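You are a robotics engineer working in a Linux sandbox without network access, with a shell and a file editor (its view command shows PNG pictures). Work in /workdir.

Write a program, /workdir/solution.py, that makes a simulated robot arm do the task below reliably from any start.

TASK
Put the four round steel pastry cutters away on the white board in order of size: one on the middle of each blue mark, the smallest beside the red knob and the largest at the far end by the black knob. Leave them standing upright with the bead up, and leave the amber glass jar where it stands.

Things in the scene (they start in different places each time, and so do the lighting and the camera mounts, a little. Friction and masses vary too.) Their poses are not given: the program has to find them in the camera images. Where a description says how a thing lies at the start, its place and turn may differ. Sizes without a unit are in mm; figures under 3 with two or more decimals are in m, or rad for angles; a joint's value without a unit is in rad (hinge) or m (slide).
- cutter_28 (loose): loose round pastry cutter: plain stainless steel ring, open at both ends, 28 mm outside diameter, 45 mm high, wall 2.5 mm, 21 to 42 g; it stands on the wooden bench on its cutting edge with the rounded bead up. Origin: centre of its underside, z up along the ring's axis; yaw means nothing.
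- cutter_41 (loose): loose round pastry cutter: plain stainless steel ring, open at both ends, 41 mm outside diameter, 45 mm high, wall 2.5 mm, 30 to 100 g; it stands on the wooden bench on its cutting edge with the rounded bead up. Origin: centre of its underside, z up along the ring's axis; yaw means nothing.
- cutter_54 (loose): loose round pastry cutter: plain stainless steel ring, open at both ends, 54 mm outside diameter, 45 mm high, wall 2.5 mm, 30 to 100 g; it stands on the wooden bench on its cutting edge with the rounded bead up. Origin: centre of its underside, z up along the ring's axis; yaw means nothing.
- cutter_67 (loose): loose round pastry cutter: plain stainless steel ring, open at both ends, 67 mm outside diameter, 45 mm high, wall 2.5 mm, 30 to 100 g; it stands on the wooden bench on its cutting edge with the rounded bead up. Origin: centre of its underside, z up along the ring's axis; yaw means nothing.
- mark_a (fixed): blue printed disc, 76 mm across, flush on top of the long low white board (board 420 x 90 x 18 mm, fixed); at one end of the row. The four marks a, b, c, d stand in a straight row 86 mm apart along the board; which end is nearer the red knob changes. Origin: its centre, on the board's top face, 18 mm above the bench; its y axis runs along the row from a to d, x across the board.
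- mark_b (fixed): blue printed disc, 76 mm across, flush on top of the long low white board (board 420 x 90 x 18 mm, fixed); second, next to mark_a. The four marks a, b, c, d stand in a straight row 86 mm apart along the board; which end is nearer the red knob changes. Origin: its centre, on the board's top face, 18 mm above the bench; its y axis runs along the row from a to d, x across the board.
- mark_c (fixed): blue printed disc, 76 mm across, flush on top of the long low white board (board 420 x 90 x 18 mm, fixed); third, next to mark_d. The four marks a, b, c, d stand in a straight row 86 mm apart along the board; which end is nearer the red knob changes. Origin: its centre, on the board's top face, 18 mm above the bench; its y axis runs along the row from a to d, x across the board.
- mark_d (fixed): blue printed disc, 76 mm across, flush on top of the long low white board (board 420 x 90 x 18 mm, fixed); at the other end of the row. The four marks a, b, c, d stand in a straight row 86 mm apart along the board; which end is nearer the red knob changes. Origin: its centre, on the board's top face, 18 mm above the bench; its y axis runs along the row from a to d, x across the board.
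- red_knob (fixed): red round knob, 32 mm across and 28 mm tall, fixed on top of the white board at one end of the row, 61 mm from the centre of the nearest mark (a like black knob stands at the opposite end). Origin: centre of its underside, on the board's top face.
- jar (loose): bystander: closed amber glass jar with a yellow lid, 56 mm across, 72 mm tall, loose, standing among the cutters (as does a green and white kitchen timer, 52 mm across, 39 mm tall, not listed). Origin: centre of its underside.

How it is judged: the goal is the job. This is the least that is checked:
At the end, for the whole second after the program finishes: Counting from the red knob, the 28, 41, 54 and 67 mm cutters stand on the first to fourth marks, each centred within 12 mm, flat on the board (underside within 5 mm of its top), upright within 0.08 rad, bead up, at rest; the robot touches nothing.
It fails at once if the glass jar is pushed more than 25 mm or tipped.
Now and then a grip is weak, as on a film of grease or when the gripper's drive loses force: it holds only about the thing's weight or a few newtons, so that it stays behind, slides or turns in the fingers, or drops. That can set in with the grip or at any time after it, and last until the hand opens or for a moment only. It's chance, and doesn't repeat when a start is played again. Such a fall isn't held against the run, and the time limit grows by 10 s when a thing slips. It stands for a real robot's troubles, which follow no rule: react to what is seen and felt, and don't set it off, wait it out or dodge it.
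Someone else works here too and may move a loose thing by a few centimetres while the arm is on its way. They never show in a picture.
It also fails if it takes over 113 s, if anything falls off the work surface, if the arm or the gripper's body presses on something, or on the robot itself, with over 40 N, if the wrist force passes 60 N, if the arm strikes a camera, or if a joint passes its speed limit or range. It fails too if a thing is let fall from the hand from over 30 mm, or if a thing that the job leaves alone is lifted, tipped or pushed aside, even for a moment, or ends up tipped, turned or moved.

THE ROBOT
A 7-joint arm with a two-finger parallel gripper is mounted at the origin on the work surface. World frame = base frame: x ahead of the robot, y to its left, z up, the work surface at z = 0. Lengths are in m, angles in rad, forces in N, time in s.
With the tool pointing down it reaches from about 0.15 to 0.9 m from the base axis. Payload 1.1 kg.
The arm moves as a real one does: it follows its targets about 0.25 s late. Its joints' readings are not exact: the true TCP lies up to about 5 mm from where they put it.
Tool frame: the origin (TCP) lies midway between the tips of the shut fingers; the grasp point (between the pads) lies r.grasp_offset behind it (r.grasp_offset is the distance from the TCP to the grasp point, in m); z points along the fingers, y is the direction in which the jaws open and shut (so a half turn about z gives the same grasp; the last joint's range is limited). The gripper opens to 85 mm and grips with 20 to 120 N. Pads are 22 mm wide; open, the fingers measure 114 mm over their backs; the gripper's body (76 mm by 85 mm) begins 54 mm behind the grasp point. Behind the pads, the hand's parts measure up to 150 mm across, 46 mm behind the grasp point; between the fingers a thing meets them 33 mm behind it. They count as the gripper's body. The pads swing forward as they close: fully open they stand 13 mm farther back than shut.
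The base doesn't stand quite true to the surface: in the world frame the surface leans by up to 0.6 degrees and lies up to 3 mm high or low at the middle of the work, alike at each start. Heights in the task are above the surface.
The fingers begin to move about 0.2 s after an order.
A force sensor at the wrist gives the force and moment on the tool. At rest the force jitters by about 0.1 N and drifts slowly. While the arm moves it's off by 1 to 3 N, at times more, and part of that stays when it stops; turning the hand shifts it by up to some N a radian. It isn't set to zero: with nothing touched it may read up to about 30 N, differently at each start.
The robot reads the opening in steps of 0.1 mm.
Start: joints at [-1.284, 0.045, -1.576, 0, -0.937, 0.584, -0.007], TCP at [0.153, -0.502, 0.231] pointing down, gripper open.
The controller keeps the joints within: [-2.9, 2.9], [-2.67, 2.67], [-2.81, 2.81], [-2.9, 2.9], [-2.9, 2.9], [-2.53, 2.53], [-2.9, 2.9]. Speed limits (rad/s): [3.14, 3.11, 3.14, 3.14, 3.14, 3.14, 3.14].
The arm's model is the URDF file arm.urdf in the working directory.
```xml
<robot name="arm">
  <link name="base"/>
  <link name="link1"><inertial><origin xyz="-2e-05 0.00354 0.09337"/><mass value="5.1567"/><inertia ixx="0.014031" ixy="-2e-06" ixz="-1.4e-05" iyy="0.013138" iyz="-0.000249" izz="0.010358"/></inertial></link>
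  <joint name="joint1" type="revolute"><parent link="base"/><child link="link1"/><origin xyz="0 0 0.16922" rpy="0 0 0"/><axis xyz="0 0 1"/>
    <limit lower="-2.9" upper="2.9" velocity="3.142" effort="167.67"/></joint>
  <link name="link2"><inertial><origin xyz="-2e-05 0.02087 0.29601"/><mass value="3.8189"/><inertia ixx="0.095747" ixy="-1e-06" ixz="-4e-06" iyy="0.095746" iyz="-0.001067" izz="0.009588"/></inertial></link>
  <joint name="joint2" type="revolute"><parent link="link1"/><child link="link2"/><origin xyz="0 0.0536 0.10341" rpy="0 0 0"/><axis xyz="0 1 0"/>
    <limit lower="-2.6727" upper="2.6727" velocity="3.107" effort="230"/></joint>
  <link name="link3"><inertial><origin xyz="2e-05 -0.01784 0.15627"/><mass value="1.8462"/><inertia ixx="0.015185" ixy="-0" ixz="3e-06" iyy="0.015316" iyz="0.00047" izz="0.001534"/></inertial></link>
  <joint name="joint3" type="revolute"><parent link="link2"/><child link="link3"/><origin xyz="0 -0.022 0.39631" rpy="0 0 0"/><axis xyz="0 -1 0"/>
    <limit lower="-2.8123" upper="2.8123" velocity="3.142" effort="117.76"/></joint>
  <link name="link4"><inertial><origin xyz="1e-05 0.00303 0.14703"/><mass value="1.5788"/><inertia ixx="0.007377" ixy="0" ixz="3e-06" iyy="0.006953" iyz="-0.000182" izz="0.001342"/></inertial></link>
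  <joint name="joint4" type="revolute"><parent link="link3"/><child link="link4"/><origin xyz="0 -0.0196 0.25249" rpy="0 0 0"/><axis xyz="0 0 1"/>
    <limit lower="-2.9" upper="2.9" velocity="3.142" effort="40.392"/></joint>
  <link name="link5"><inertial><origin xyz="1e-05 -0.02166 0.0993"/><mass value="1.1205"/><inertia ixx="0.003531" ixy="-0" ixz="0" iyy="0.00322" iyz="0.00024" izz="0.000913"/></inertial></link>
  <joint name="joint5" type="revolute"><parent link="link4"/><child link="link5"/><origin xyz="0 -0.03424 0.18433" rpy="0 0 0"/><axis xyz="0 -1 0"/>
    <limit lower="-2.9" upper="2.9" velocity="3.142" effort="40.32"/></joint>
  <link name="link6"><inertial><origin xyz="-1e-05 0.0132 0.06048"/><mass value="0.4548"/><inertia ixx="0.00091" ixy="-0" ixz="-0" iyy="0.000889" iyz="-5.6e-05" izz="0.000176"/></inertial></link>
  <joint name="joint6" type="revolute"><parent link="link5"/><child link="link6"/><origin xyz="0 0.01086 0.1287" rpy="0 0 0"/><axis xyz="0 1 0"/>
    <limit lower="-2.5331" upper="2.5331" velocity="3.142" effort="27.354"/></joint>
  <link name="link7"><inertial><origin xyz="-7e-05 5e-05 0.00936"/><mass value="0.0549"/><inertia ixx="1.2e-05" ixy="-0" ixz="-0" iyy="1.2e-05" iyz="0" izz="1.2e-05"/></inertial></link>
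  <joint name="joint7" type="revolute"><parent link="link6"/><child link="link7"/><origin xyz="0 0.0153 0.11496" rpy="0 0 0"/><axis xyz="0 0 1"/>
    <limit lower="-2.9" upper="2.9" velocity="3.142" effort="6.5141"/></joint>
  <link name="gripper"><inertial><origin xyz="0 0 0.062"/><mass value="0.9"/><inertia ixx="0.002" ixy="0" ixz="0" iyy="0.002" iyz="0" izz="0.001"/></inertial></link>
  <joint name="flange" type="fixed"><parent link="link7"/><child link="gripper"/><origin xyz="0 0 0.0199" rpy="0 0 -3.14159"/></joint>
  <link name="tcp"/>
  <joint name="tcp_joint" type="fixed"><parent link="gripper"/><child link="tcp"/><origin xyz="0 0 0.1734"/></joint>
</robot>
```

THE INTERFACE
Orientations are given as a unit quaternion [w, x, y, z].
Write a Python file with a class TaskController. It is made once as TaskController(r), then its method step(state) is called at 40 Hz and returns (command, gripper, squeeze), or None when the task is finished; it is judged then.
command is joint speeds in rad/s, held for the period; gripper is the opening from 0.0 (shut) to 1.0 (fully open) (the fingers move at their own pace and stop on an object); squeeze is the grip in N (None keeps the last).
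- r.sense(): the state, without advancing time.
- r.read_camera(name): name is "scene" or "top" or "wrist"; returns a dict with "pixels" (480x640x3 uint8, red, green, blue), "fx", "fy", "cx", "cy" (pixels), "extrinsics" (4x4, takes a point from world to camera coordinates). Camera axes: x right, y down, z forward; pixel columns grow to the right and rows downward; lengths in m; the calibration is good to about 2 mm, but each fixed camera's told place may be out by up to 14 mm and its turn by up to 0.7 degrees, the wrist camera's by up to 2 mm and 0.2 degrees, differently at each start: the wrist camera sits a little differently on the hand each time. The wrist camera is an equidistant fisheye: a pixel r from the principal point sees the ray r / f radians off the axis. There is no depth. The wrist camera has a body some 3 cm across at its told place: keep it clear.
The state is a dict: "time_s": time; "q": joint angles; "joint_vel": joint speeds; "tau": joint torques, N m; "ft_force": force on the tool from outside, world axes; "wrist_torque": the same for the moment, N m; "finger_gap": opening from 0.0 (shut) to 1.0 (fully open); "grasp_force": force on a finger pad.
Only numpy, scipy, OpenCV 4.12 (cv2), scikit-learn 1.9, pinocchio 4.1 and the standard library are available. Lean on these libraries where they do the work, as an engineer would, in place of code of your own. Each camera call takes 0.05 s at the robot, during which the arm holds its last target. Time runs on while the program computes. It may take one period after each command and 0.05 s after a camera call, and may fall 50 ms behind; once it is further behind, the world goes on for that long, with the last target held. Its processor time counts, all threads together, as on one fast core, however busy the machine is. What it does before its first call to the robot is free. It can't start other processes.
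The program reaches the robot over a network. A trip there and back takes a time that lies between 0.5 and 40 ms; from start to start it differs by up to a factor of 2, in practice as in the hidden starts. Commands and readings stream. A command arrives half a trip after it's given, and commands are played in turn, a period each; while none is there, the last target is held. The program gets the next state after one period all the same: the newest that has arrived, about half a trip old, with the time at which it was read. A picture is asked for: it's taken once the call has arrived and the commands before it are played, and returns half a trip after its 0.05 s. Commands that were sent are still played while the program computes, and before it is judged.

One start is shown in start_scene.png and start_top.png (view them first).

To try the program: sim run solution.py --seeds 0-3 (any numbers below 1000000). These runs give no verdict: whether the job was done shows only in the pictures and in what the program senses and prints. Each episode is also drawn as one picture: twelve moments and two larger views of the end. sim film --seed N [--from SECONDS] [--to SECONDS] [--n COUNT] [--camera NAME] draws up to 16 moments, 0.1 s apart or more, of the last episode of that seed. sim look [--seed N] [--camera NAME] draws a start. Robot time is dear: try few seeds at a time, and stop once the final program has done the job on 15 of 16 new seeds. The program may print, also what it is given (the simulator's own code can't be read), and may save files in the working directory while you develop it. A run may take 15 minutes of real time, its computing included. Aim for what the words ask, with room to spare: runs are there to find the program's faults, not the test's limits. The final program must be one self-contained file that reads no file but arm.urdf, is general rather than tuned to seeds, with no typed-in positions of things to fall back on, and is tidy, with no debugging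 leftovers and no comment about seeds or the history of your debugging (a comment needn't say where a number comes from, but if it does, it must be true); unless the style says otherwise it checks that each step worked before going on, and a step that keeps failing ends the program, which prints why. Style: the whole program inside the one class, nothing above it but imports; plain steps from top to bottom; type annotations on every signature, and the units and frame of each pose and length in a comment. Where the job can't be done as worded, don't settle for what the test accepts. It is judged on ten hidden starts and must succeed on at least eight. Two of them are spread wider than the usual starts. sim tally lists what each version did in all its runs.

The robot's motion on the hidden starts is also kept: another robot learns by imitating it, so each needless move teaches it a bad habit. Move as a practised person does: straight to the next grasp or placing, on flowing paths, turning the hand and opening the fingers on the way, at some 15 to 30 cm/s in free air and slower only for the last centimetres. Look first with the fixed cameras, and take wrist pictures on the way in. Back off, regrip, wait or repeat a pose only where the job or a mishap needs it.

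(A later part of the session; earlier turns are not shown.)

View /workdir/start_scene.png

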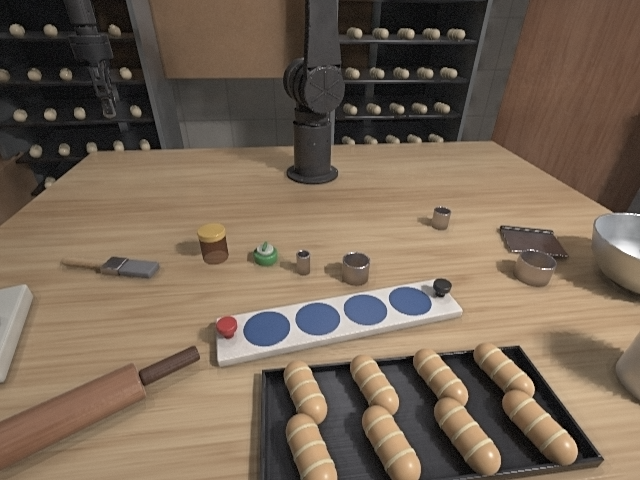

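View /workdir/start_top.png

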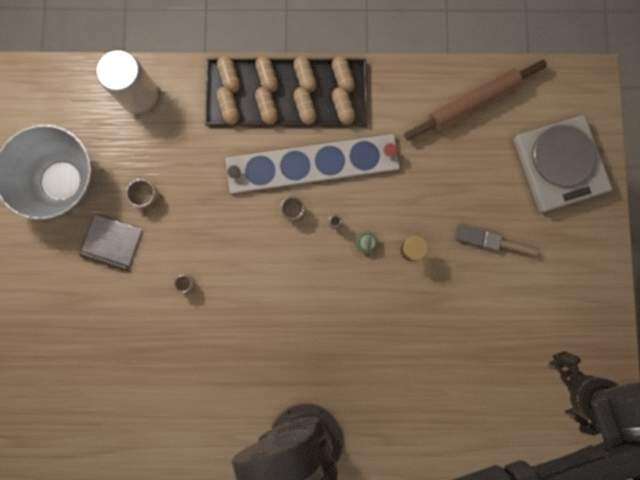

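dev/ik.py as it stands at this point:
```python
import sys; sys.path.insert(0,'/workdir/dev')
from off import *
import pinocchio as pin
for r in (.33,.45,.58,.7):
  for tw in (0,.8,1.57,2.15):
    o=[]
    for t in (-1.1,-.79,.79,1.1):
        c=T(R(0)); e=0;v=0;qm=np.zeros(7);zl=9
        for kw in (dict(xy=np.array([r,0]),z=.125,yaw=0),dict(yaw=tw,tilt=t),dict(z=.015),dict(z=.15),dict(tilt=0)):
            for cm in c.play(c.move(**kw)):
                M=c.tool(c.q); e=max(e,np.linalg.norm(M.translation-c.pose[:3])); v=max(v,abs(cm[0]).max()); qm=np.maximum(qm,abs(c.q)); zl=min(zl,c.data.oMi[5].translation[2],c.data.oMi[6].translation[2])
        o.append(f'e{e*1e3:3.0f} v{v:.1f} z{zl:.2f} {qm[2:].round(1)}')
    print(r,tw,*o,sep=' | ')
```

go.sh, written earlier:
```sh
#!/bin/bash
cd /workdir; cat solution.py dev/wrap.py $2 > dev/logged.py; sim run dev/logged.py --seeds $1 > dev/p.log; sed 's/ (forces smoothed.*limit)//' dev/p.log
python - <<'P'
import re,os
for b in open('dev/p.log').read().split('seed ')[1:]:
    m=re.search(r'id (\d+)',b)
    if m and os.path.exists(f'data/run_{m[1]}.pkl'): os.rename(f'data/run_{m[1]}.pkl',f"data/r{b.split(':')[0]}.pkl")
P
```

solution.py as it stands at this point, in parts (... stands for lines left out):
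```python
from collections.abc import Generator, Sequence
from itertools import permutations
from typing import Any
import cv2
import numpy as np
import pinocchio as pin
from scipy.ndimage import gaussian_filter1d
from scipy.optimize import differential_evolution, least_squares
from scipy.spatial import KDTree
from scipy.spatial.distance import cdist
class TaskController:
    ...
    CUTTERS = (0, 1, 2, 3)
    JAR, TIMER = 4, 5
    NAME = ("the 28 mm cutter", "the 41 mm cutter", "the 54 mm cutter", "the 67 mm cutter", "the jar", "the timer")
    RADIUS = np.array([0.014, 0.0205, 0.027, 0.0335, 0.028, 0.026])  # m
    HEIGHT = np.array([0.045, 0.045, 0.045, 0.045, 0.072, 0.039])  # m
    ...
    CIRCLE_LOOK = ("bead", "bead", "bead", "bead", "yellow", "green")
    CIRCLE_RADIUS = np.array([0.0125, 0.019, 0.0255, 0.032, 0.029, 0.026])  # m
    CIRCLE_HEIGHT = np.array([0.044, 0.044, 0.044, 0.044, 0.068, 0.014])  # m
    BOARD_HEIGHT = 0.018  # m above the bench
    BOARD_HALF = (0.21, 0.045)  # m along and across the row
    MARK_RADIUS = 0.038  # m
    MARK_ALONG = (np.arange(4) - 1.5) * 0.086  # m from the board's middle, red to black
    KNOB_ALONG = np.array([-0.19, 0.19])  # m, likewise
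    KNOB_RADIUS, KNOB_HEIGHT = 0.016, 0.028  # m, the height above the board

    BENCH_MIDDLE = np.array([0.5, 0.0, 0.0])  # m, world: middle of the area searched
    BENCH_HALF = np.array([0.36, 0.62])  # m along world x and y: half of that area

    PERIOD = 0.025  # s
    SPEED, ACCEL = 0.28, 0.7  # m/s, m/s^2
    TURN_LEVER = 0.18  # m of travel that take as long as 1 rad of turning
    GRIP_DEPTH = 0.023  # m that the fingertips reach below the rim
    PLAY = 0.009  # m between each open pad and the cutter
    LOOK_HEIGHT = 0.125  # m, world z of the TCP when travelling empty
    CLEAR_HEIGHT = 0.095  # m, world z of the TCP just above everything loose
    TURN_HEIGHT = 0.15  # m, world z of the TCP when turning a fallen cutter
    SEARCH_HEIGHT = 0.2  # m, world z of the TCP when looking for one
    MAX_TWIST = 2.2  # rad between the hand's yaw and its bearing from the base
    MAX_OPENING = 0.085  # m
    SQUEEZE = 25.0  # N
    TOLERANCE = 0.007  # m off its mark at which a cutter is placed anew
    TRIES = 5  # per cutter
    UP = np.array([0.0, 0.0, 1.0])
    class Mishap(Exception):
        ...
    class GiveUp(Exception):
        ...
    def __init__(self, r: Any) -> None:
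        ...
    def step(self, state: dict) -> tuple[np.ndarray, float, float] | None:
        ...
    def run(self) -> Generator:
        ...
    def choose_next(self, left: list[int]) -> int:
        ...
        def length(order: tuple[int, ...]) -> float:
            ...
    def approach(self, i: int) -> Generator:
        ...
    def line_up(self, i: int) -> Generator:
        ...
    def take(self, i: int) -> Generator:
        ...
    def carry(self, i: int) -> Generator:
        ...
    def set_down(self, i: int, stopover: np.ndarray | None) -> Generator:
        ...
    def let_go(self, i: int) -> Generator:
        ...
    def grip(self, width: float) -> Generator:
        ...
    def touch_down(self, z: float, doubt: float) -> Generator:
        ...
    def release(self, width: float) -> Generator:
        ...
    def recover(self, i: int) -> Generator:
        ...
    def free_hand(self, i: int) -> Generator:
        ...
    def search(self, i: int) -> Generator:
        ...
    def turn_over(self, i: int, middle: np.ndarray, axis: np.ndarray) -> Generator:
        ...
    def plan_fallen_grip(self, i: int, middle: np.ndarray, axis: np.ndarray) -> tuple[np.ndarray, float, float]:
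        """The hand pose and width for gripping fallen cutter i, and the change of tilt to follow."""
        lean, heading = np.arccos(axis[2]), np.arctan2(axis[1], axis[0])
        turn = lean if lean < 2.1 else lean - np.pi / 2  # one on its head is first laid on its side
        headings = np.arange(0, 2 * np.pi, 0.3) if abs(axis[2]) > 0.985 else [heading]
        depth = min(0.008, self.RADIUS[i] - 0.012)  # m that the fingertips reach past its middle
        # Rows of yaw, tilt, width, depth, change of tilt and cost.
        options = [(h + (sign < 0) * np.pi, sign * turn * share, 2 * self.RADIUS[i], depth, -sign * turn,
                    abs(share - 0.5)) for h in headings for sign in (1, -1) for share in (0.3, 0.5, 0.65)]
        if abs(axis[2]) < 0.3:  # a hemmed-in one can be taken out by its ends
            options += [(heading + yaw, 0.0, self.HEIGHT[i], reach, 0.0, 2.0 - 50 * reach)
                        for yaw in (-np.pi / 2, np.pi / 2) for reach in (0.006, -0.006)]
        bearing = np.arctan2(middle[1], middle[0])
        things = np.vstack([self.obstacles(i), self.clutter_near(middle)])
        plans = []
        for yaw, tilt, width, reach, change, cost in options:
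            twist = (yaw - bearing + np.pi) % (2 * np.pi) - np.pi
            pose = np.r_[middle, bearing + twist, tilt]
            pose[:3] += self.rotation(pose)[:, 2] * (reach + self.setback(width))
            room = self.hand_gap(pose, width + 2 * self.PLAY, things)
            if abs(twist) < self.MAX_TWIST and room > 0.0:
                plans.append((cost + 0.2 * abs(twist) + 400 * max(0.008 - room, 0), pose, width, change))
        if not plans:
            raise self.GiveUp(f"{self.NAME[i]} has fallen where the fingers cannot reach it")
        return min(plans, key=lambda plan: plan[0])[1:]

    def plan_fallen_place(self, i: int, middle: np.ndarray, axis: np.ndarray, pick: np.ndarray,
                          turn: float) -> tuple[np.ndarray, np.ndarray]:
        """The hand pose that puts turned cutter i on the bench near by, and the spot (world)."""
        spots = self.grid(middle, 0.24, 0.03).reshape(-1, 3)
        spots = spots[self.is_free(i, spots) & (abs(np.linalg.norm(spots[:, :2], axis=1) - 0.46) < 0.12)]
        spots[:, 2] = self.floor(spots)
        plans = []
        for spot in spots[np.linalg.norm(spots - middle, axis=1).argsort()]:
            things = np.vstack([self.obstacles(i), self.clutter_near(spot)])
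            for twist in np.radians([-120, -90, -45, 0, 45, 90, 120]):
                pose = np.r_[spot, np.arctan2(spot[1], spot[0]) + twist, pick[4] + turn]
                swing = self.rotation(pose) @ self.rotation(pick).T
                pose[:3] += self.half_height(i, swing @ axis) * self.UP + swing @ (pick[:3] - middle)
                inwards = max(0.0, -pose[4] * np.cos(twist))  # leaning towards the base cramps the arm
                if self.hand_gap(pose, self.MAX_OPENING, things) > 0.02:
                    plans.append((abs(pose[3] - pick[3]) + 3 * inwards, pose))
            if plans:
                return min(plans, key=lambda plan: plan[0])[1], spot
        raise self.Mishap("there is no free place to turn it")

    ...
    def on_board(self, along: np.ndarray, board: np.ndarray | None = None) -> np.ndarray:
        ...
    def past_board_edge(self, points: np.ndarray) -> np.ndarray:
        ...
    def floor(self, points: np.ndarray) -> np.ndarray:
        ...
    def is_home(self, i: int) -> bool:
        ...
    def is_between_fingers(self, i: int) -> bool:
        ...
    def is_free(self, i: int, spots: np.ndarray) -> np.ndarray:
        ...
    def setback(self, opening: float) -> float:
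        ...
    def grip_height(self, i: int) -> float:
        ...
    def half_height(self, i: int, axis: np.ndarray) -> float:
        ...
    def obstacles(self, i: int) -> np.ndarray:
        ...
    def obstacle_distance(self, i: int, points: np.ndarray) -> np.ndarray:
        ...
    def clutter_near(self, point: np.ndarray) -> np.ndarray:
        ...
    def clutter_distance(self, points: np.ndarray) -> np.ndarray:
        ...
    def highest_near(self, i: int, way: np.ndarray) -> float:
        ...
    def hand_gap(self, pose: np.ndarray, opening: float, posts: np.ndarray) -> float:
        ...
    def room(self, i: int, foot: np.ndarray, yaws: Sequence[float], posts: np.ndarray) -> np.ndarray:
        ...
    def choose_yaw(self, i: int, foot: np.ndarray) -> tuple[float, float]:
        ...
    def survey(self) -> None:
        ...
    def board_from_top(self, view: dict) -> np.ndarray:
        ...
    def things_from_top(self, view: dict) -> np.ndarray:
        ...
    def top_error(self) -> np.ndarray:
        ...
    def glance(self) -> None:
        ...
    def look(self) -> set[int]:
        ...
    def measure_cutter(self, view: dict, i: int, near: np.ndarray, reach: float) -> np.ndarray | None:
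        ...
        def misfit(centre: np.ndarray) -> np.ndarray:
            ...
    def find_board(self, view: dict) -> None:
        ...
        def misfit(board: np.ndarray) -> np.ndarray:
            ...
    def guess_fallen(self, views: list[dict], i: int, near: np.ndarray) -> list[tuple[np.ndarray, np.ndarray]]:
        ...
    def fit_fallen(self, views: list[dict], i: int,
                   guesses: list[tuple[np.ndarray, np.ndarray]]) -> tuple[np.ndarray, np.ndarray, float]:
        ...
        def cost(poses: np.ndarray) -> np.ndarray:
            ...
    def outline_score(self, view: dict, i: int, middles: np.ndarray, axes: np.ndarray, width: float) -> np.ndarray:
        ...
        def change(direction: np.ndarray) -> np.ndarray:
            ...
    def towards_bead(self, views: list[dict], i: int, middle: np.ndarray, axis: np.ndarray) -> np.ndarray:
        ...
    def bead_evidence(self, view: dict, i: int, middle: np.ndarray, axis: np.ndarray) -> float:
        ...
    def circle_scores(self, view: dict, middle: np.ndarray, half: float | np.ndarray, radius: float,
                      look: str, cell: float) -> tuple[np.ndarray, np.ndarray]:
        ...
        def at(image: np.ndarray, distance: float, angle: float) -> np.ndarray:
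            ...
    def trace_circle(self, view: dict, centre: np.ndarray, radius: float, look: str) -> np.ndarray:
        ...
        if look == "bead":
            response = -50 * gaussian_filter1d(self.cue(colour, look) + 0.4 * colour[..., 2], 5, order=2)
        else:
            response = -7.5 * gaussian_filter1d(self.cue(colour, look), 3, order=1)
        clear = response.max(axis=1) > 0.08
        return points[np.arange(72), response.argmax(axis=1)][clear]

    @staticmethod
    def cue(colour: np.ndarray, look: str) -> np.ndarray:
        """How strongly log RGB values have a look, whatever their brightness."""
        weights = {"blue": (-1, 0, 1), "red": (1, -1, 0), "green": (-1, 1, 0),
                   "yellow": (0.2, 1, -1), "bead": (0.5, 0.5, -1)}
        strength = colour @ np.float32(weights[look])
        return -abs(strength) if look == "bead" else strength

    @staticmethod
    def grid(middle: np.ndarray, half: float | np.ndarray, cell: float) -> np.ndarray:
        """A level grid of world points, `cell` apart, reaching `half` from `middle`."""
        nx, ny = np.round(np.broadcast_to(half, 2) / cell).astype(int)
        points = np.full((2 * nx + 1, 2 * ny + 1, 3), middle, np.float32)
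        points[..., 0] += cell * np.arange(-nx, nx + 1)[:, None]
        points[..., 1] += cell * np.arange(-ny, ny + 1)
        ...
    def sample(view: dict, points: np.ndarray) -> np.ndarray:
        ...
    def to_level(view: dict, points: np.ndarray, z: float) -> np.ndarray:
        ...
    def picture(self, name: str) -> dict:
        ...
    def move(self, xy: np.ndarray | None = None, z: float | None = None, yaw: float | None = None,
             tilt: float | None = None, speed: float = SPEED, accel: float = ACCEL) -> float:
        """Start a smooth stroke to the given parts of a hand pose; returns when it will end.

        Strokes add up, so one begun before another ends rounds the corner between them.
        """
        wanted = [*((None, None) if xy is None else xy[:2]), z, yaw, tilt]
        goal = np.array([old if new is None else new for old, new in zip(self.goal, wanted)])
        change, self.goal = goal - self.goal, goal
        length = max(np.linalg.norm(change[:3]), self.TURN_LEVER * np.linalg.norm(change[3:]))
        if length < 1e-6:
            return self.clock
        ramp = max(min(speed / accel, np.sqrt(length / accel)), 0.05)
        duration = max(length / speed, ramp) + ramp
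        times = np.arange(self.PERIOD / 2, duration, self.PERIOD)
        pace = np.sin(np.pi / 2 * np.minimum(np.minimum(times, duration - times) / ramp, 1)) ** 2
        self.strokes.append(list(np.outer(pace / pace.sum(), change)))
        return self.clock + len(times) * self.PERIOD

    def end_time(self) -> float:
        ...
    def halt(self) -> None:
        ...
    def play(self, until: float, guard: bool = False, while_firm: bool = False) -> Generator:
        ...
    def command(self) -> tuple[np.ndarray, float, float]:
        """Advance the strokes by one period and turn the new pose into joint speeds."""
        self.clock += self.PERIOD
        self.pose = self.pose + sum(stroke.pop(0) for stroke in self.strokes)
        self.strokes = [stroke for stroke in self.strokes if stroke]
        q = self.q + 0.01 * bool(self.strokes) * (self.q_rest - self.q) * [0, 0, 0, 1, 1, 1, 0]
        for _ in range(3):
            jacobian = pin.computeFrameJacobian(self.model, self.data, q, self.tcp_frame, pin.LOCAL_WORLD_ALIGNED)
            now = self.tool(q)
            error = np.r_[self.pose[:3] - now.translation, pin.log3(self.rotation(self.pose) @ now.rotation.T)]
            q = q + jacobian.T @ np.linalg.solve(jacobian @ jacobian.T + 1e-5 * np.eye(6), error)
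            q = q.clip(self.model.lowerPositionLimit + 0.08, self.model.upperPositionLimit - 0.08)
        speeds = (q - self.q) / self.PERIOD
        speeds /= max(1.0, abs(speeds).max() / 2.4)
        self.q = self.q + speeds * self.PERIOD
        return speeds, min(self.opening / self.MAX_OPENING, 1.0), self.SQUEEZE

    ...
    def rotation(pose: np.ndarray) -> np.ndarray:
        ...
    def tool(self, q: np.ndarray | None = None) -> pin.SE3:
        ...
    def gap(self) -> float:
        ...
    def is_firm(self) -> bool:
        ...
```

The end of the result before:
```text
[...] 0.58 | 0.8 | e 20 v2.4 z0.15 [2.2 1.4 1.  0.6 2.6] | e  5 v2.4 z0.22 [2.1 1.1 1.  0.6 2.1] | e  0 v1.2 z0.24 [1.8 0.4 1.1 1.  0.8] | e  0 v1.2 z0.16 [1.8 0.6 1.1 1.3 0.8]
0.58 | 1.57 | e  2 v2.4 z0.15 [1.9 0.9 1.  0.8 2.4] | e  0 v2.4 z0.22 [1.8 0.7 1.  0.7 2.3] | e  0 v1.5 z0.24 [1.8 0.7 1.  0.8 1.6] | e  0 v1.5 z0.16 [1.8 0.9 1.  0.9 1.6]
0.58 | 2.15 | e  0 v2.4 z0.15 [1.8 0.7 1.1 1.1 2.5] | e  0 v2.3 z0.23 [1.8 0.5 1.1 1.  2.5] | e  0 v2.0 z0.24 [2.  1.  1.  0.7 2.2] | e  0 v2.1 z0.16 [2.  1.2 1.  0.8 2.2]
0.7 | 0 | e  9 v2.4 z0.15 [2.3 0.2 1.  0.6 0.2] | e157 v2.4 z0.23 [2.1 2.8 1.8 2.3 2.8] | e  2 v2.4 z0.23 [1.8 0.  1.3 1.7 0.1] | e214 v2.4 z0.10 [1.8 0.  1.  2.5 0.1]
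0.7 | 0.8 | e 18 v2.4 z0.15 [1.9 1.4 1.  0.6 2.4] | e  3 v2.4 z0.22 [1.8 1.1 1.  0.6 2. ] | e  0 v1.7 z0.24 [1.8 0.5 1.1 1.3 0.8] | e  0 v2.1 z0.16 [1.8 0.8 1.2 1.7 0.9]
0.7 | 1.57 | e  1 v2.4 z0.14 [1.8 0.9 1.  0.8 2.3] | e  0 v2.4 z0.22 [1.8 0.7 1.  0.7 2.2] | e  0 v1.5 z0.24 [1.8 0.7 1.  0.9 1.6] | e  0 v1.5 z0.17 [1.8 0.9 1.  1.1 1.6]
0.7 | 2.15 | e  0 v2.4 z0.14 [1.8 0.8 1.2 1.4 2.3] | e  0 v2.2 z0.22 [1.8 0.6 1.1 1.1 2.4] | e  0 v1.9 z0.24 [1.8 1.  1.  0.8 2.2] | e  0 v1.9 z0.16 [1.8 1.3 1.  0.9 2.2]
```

```bash
cd /workdir; python - <<'E'
s=open('solution.py').read()
s=s.replace("TURN_LEVER = 0.18  # m of travel that take as long as 1 rad of turning","TURN_LEVER = np.array([0.18, 0.5])  # m of travel that take as long as 1 rad of yaw, of tilt")
s=s.replace("self.TURN_LEVER * np.linalg.norm(change[3:]))","levers @ abs(change[3:]))")
s=s.replace("        length = max(np.linalg.norm(change[:3])","        levers = self.TURN_LEVER * [1 + abs(goal[4]), 1]  # a leaning hand swings the wrist as it turns\n        length = max(np.linalg.norm(change[:3])")
a=s.index("        q = self.q + 0.01 * bool"); b=s.index("        speeds /= max")
s=s[:a]+"        speeds = (self.solve(self.q, self.pose, 0.01 * bool(self.strokes)) - self.q) / self.PERIOD\n"+s[b:]
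s=s.replace('''    @staticmethod
    def rotation(''','''    def solve(self, q: np.ndarray, pose: np.ndarray, relax: float) -> np.ndarray:
        """Joints near q for a nearby hand pose, the wrist eased by the share `relax` towards rest."""
        q = q + relax * (self.q_rest - q) * [0, 0, 0, 1, 1, 1, 0]
        for _ in range(3):
            jacobian = pin.computeFrameJacobian(self.model, self.data, q, self.tcp_frame, pin.LOCAL_WORLD_ALIGNED)
            now = self.tool(q)
            error = np.r_[pose[:3] - now.translation, pin.log3(self.rotation(pose) @ now.rotation.T)]
            q = q + jacobian.T @ np.linalg.solve(jacobian @ jacobian.T + 1e-5 * np.eye(6), error)
            q = q.clip(self.model.lowerPositionLimit + 0.08, self.model.upperPositionLimit - 0.08)
        return q

    def can_reach(self, pose: np.ndarray) -> bool:
        """Whether the arm gets to a hand pose without folding its elbow or wrist onto itself."""
        q = self.q
        for waypoint in np.linspace(self.pose, pose, 30):
            q = self.solve(q, waypoint, 0.03)
            if np.linalg.norm(self.tool(q).translation - waypoint[:3]) > 0.001 or q[2] < -2.5 or q[5] - q[4] > 2.5:
                return False
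        return True

    @staticmethod
    def rotation(''')
s=s.replace("if abs(twist) < self.MAX_TWIST and room > 0.0:","if abs(twist) < self.MAX_TWIST and room > 0.0 and self.can_reach(pose):")
s=s.replace("things) > 0.02:","things) > 0.02 and self.can_reach(pose):")
open('solution.py','w').write(s)
E
python dev/ik.py
cat > dev/drop2.py <<'E'
L=TaskController
class TaskController(L):
    WHICH=(0,1)
    def carry(s,i):
        if not hasattr(s,'done'): s.done=set(); s.rng=np.random.default_rng(s.id)
        k=s.rng.uniform(.3,.8); a=s.where[i].copy(); b=s.on_board(s.MARK_ALONG)[i]
        s.trig=(a,k*np.linalg.norm(b-a),i) if i in s.WHICH and i not in s.done else None
        r=yield from super().carry(i); s.trig=None; return r
    def step(s,st):
        c=super().step(st); t=getattr(s,'trig',None)
        if t and np.linalg.norm(s.pose[:2]-t[0][:2])>t[1]: s.done.add(t[2]); s.n=7; s.w=(2*s.RADIUS[t[2]]+.004)/.085; s.trig=None; print('  forced drop',t[2],round(st['time_s'],1))
        if c and getattr(s,'n',0)>0: s.n-=1; c=(c[0],s.w,c[2])
        return c
E
dev/go.sh 3-4 dev/drop2.py
```

```text
0.33 | 0 | e285 v2.4 z0.25 [2.7 0.5 2.7 2.1 0.5] | e137 v2.4 z0.27 [2.7 0.4 2.6 2.2 0.5] | e  0 v0.9 z0.23 [2.2 0.  1.1 0.9 0.2] | e  0 v0.9 z0.15 [2.2 0.  1.2 1.1 0.2]
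0.33 | 0.8 | e  0 v1.3 z0.15 [2.7 1.  1.  0.9 2.7] | e  0 v1.2 z0.22 [2.7 0.8 1.  0.7 2.3] | e  0 v0.9 z0.24 [2.2 0.3 1.1 0.8 0.8] | e  0 v0.9 z0.16 [2.2 0.4 1.2 1.  0.8]
0.33 | 1.57 | e  0 v1.0 z0.15 [2.5 0.7 1.  0.9 2.7] | e  0 v1.0 z0.23 [2.4 0.6 1.  0.8 2.6] | e  0 v0.9 z0.24 [2.2 0.6 1.  0.7 1.6] | e  0 v0.9 z0.16 [2.2 0.7 1.1 0.7 1.6]
0.33 | 2.15 | e  0 v1.0 z0.15 [2.4 0.6 1.1 1.  2.8] | e  0 v1.0 z0.23 [2.3 0.5 1.  0.9 2.7] | e  0 v0.9 z0.24 [2.5 0.8 1.  0.6 2.2] | e  0 v0.9 z0.16 [2.4 0.9 1.1 0.7 2.2]
0.45 | 0 | e273 v2.4 z0.18 [2.7 0.4 2.6 2.3 0.5] | e 65 v2.4 z0.25 [2.7 0.6 1.  0.6 0.6] | e  0 v0.7 z0.23 [2.  0.  1.1 1.  0.1] | e  0 v0.7 z0.15 [2.  0.  1.2 1.2 0.1]
0.45 | 0.8 | e  0 v1.1 z0.15 [2.5 1.2 1.  0.6 2.7] | e  0 v1.1 z0.22 [2.4 1.  1.  0.6 2.2] | e  0 v0.7 z0.24 [2.  0.4 1.1 0.9 0.8] | e  0 v0.7 z0.16 [2.  0.5 1.2 1.  0.8]
0.45 | 1.57 | e  0 v1.0 z0.15 [2.2 0.8 1.  0.8 2.6] | e  0 v1.0 z0.23 [2.1 0.6 1.  0.7 2.4] | e  0 v0.7 z0.24 [2.  0.7 1.  0.7 1.6] | e  0 v0.7 z0.16 [2.  0.8 1.1 0.8 1.6]
0.45 | 2.15 | e  0 v0.9 z0.15 [2.2 0.6 1.1 1.  2.7] | e  0 v0.9 z0.23 [2.1 0.5 1.1 0.9 2.6] | e  0 v0.8 z0.24 [2.3 0.9 1.  0.6 2.2] | e  0 v0.8 z0.16 [2.3 1.1 1.  0.7 2.2]
0.58 | 0 | e 98 v2.4 z0.15 [2.7 0.6 2.6 2.  0.6] | e 86 v2.4 z0.24 [2.5 1.6 2.3 2.2 1.6] | e  0 v0.6 z0.23 [1.8 0.  1.1 1.2 0.1] | e  0 v0.7 z0.15 [1.8 0.  1.3 1.5 0.1]
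0.58 | 0.8 | e  0 v1.2 z0.15 [2.2 1.4 1.  0.6 2.6] | e  0 v1.1 z0.22 [2.1 1.1 1.  0.6 2.1] | e  0 v0.6 z0.24 [1.8 0.4 1.1 1.  0.8] | e  0 v0.6 z0.16 [1.8 0.6 1.2 1.2 0.8]
0.58 | 1.57 | e  0 v0.9 z0.15 [1.9 0.9 1.  0.8 2.4] | e  0 v0.9 z0.22 [1.8 0.7 1.  0.7 2.3] | e  0 v0.6 z0.24 [1.8 0.7 1.  0.8 1.6] | e  0 v0.6 z0.16 [1.8 0.9 1.1 0.9 1.6]
0.58 | 2.15 | e  0 v0.8 z0.15 [1.8 0.7 1.2 1.1 2.5] | e  0 v0.9 z0.23 [1.8 0.5 1.1 0.9 2.5] | e  0 v0.7 z0.24 [2.  1.  1.  0.7 2.2] | e  0 v0.7 z0.16 [2.  1.2 1.  0.8 2.2]
0.7 | 0 | e682 v2.4 z0.15 [2.3 2.5 2.4 2.3 2.5] | e157 v2.4 z0.23 [2.1 2.8 2.1 2.3 2.8] | e  0 v1.4 z0.23 [1.8 0.  1.3 1.7 0.1] | e 99 v2.4 z0.16 [1.8 0.  1.  2.5 0.1]
0.7 | 0.8 | e  0 v1.2 z0.15 [1.9 1.4 1.  0.6 2.4] | e  0 v1.0 z0.22 [1.8 1.1 1.  0.6 2. ] | e  0 v0.7 z0.24 [1.8 0.5 1.1 1.2 0.8] | e  0 v0.8 z0.16 [1.8 0.8 1.3 1.6 0.9]
0.7 | 1.57 | e  0 v0.8 z0.14 [1.8 0.9 1.  0.8 2.3] | e  0 v0.8 z0.22 [1.8 0.7 1.  0.7 2.2] | e  0 v0.6 z0.24 [1.8 0.7 1.  0.9 1.6] | e  0 v0.6 z0.17 [1.8 0.9 1.1 1.  1.6]
0.7 | 2.15 | e  0 v0.8 z0.14 [1.8 0.8 1.2 1.3 2.3] | e  0 v0.8 z0.22 [1.8 0.6 1.1 1.1 2.4] | e  0 v0.7 z0.24 [1.8 1.  1.  0.8 2.2] | e  0 v0.7 z0.16 [1.8 1.3 1.  0.9 2.2]
seed 3: stopped at 123.01 s: out of time (123.01 s, 11.62 s of it while the program computed)
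  peaks: {'wrist_N': 40.3, 'joint_speed': 0.35}; upsets: ['cutter_28 was moved 25 mm at 1.5 s']
  printed:
    id 926438
      forced drop 0 4.9
    The grip on the 28 mm cutter went slack.
      t=5.3 touch_down
      t=5.3 touch_down
    Mishap with the 28 mm cutter: it slipped from the fingers
       fit [ 0.5269 -0.1673  0.0144] [-0.991   0.132  -0.0211] 0.8545812311682672
       fit [ 0.5264 -0.1674  0.0129] [-0.9903  0.1389 -0.0102] 0.850274820901326
       plan [-0.9903  0.1389 -0.0102] [ 0.5276 -0.1675  0.0107 -0.1394 -0.4743] 0.028 1.5809583106203071
      forced drop 1 41.0
    The grip on the 41 mm cutter went slack.
      t=41.5 touch_down
      t=41.5 touch_down
    Mishap with the 41 mm cutter: it slipped from the fingers
       fit [0.5883 0.0417 0.0327] [ 0.9982 -0.     -0.0595] 0.6533833325895613
       fit [0.5881 0.0415 0.0342] [ 0.998   0.0064 -0.0634] 0.5950741175524136
       fit [0.6484 0.1785 0.0424] [0.1259 0.9756 0.1798] 0.6350803803564592
       fit [0.6537 0.1774 0.0431] [0.1402 0.9745 0.1754] 0.4901825134393319
       fit [ 0.6305 -0.1525  0.0515] [0.277  0.424  0.8623] 0.49074602906604486
       fit [0.5129 0.0147 0.0302] [ 0.577  -0.7634  0.2902] 0.3730074778508505
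       fit [ 0.8054 -0.0019  0.0237] [ 0.9503  0.3053 -0.0606] 0.840262699555018
       fit [ 0.8033 -0.0029  0.0239] [0.9659 0.2539 0.0511] 0.8707448434147084
       plan [-0.9659 -0.2539 -0.0511] [ 0.8033 -0.0029  0.016  -1.3138  0.    ] 0.045 0.0
      t=69.4 turn_over1
    Mishap with the 41 mm cutter: the hand met something
       fit [0.5968 0.0412 0.0338] [ 0.9495 -0.0896  0.3007] 0.7844342611950472
       fit [0.596  0.0416 0.0318] [ 0.9382 -0.101   0.331 ] 0.7549848855846565
       plan [ 0.9382 -0.101   0.331 ] [ 0.5926  0.042   0.023  -0.1073  0.37  ] 0.041 -1.2334213476321367
      t=97.7 carry2
    Mishap with the 54 mm cutter: the hand met something
      t=104.5 carry2
    Mishap with the 54 mm cutter: the hand met something
      t=111.2 carry2
    Mishap with the 54 mm cutter: the hand met something
      t=117.9 carry2
    Mishap with the 54 mm cutter: the hand met something
seed 4: ran (85.61 s, 9.7 s of it while the program computed)
  peaks: {'wrist_N': 19.41, 'joint_speed': 0.48}
  printed:
    id 261493
      forced drop 1 18.6
    The grip on the 41 mm cutter went slack.
      t=19.0 touch_down
      t=19.0 touch_down
    Mishap with the 41 mm cutter: it slipped from the fingers
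       fit [ 0.5582 -0.0119  0.0178] [0.9487 0.3161 0.0074] 0.7764124035090451
       fit [ 0.5579 -0.012   0.0172] [ 0.9625  0.2711 -0.0052] 0.7714641517376524
       plan [-0.9625 -0.2711  0.0052] [ 0.5579 -0.012   0.0212 -1.2963  0.    ] 0.045 0.0
       fit [ 0.5276 -0.0431  0.0185] [-0.9958  0.0916  0.0067] 0.8094426257229743
       fit [ 0.5275 -0.0427  0.0179] [-0.9975  0.0707  0.0043] 0.8059238150618134
       plan [-0.9975  0.0707  0.0043] [ 0.5275 -0.0427  0.01   -1.6415  0.    ] 0.045 0.0
       fit [ 0.5272 -0.0431  0.0183] [ 0.9968 -0.0793 -0.0085] 0.8294916164160487
       fit [ 0.5271 -0.0429  0.0176] [ 0.9972 -0.0745  0.0014] 0.823446648805934
       plan [-0.9972  0.0745 -0.0014] [ 0.5271 -0.0429  0.0097 -1.6453  0.    ] 0.045 0.0
       fit [ 0.5276 -0.0434  0.0188] [ 0.9939 -0.0957  0.0542] 0.8297908968171505
       fit [ 0.5277 -0.0432  0.0187] [ 0.9934 -0.096   0.062 ] 0.8237726345160742
       plan [-0.9934  0.096  -0.062 ] [ 0.5277 -0.0432  0.0107  1.4744  0.    ] 0.045 0.0
       fit [ 0.5304 -0.0414  0.0185] [ 0.9968 -0.0776  0.017 ] 0.8906549902360739
       fit [ 0.5304 -0.0414  0.0184] [ 0.9972 -0.0727  0.0171] 0.8870697336569358
       plan [-0.9972  0.0727 -0.0171] [ 0.5304 -0.0414  0.0105 -1.6436  0.    ] 0.045 0.0
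    Stopped: the 41 mm cutter could not be found and stood up
    off mm [372.9 136.1   1.2   2.4]
seed 3 drawn, picture: /workdir/pics/film_32_3.png
seed 4 drawn, picture: /workdir/pics/film_32_4.png
2 run
```

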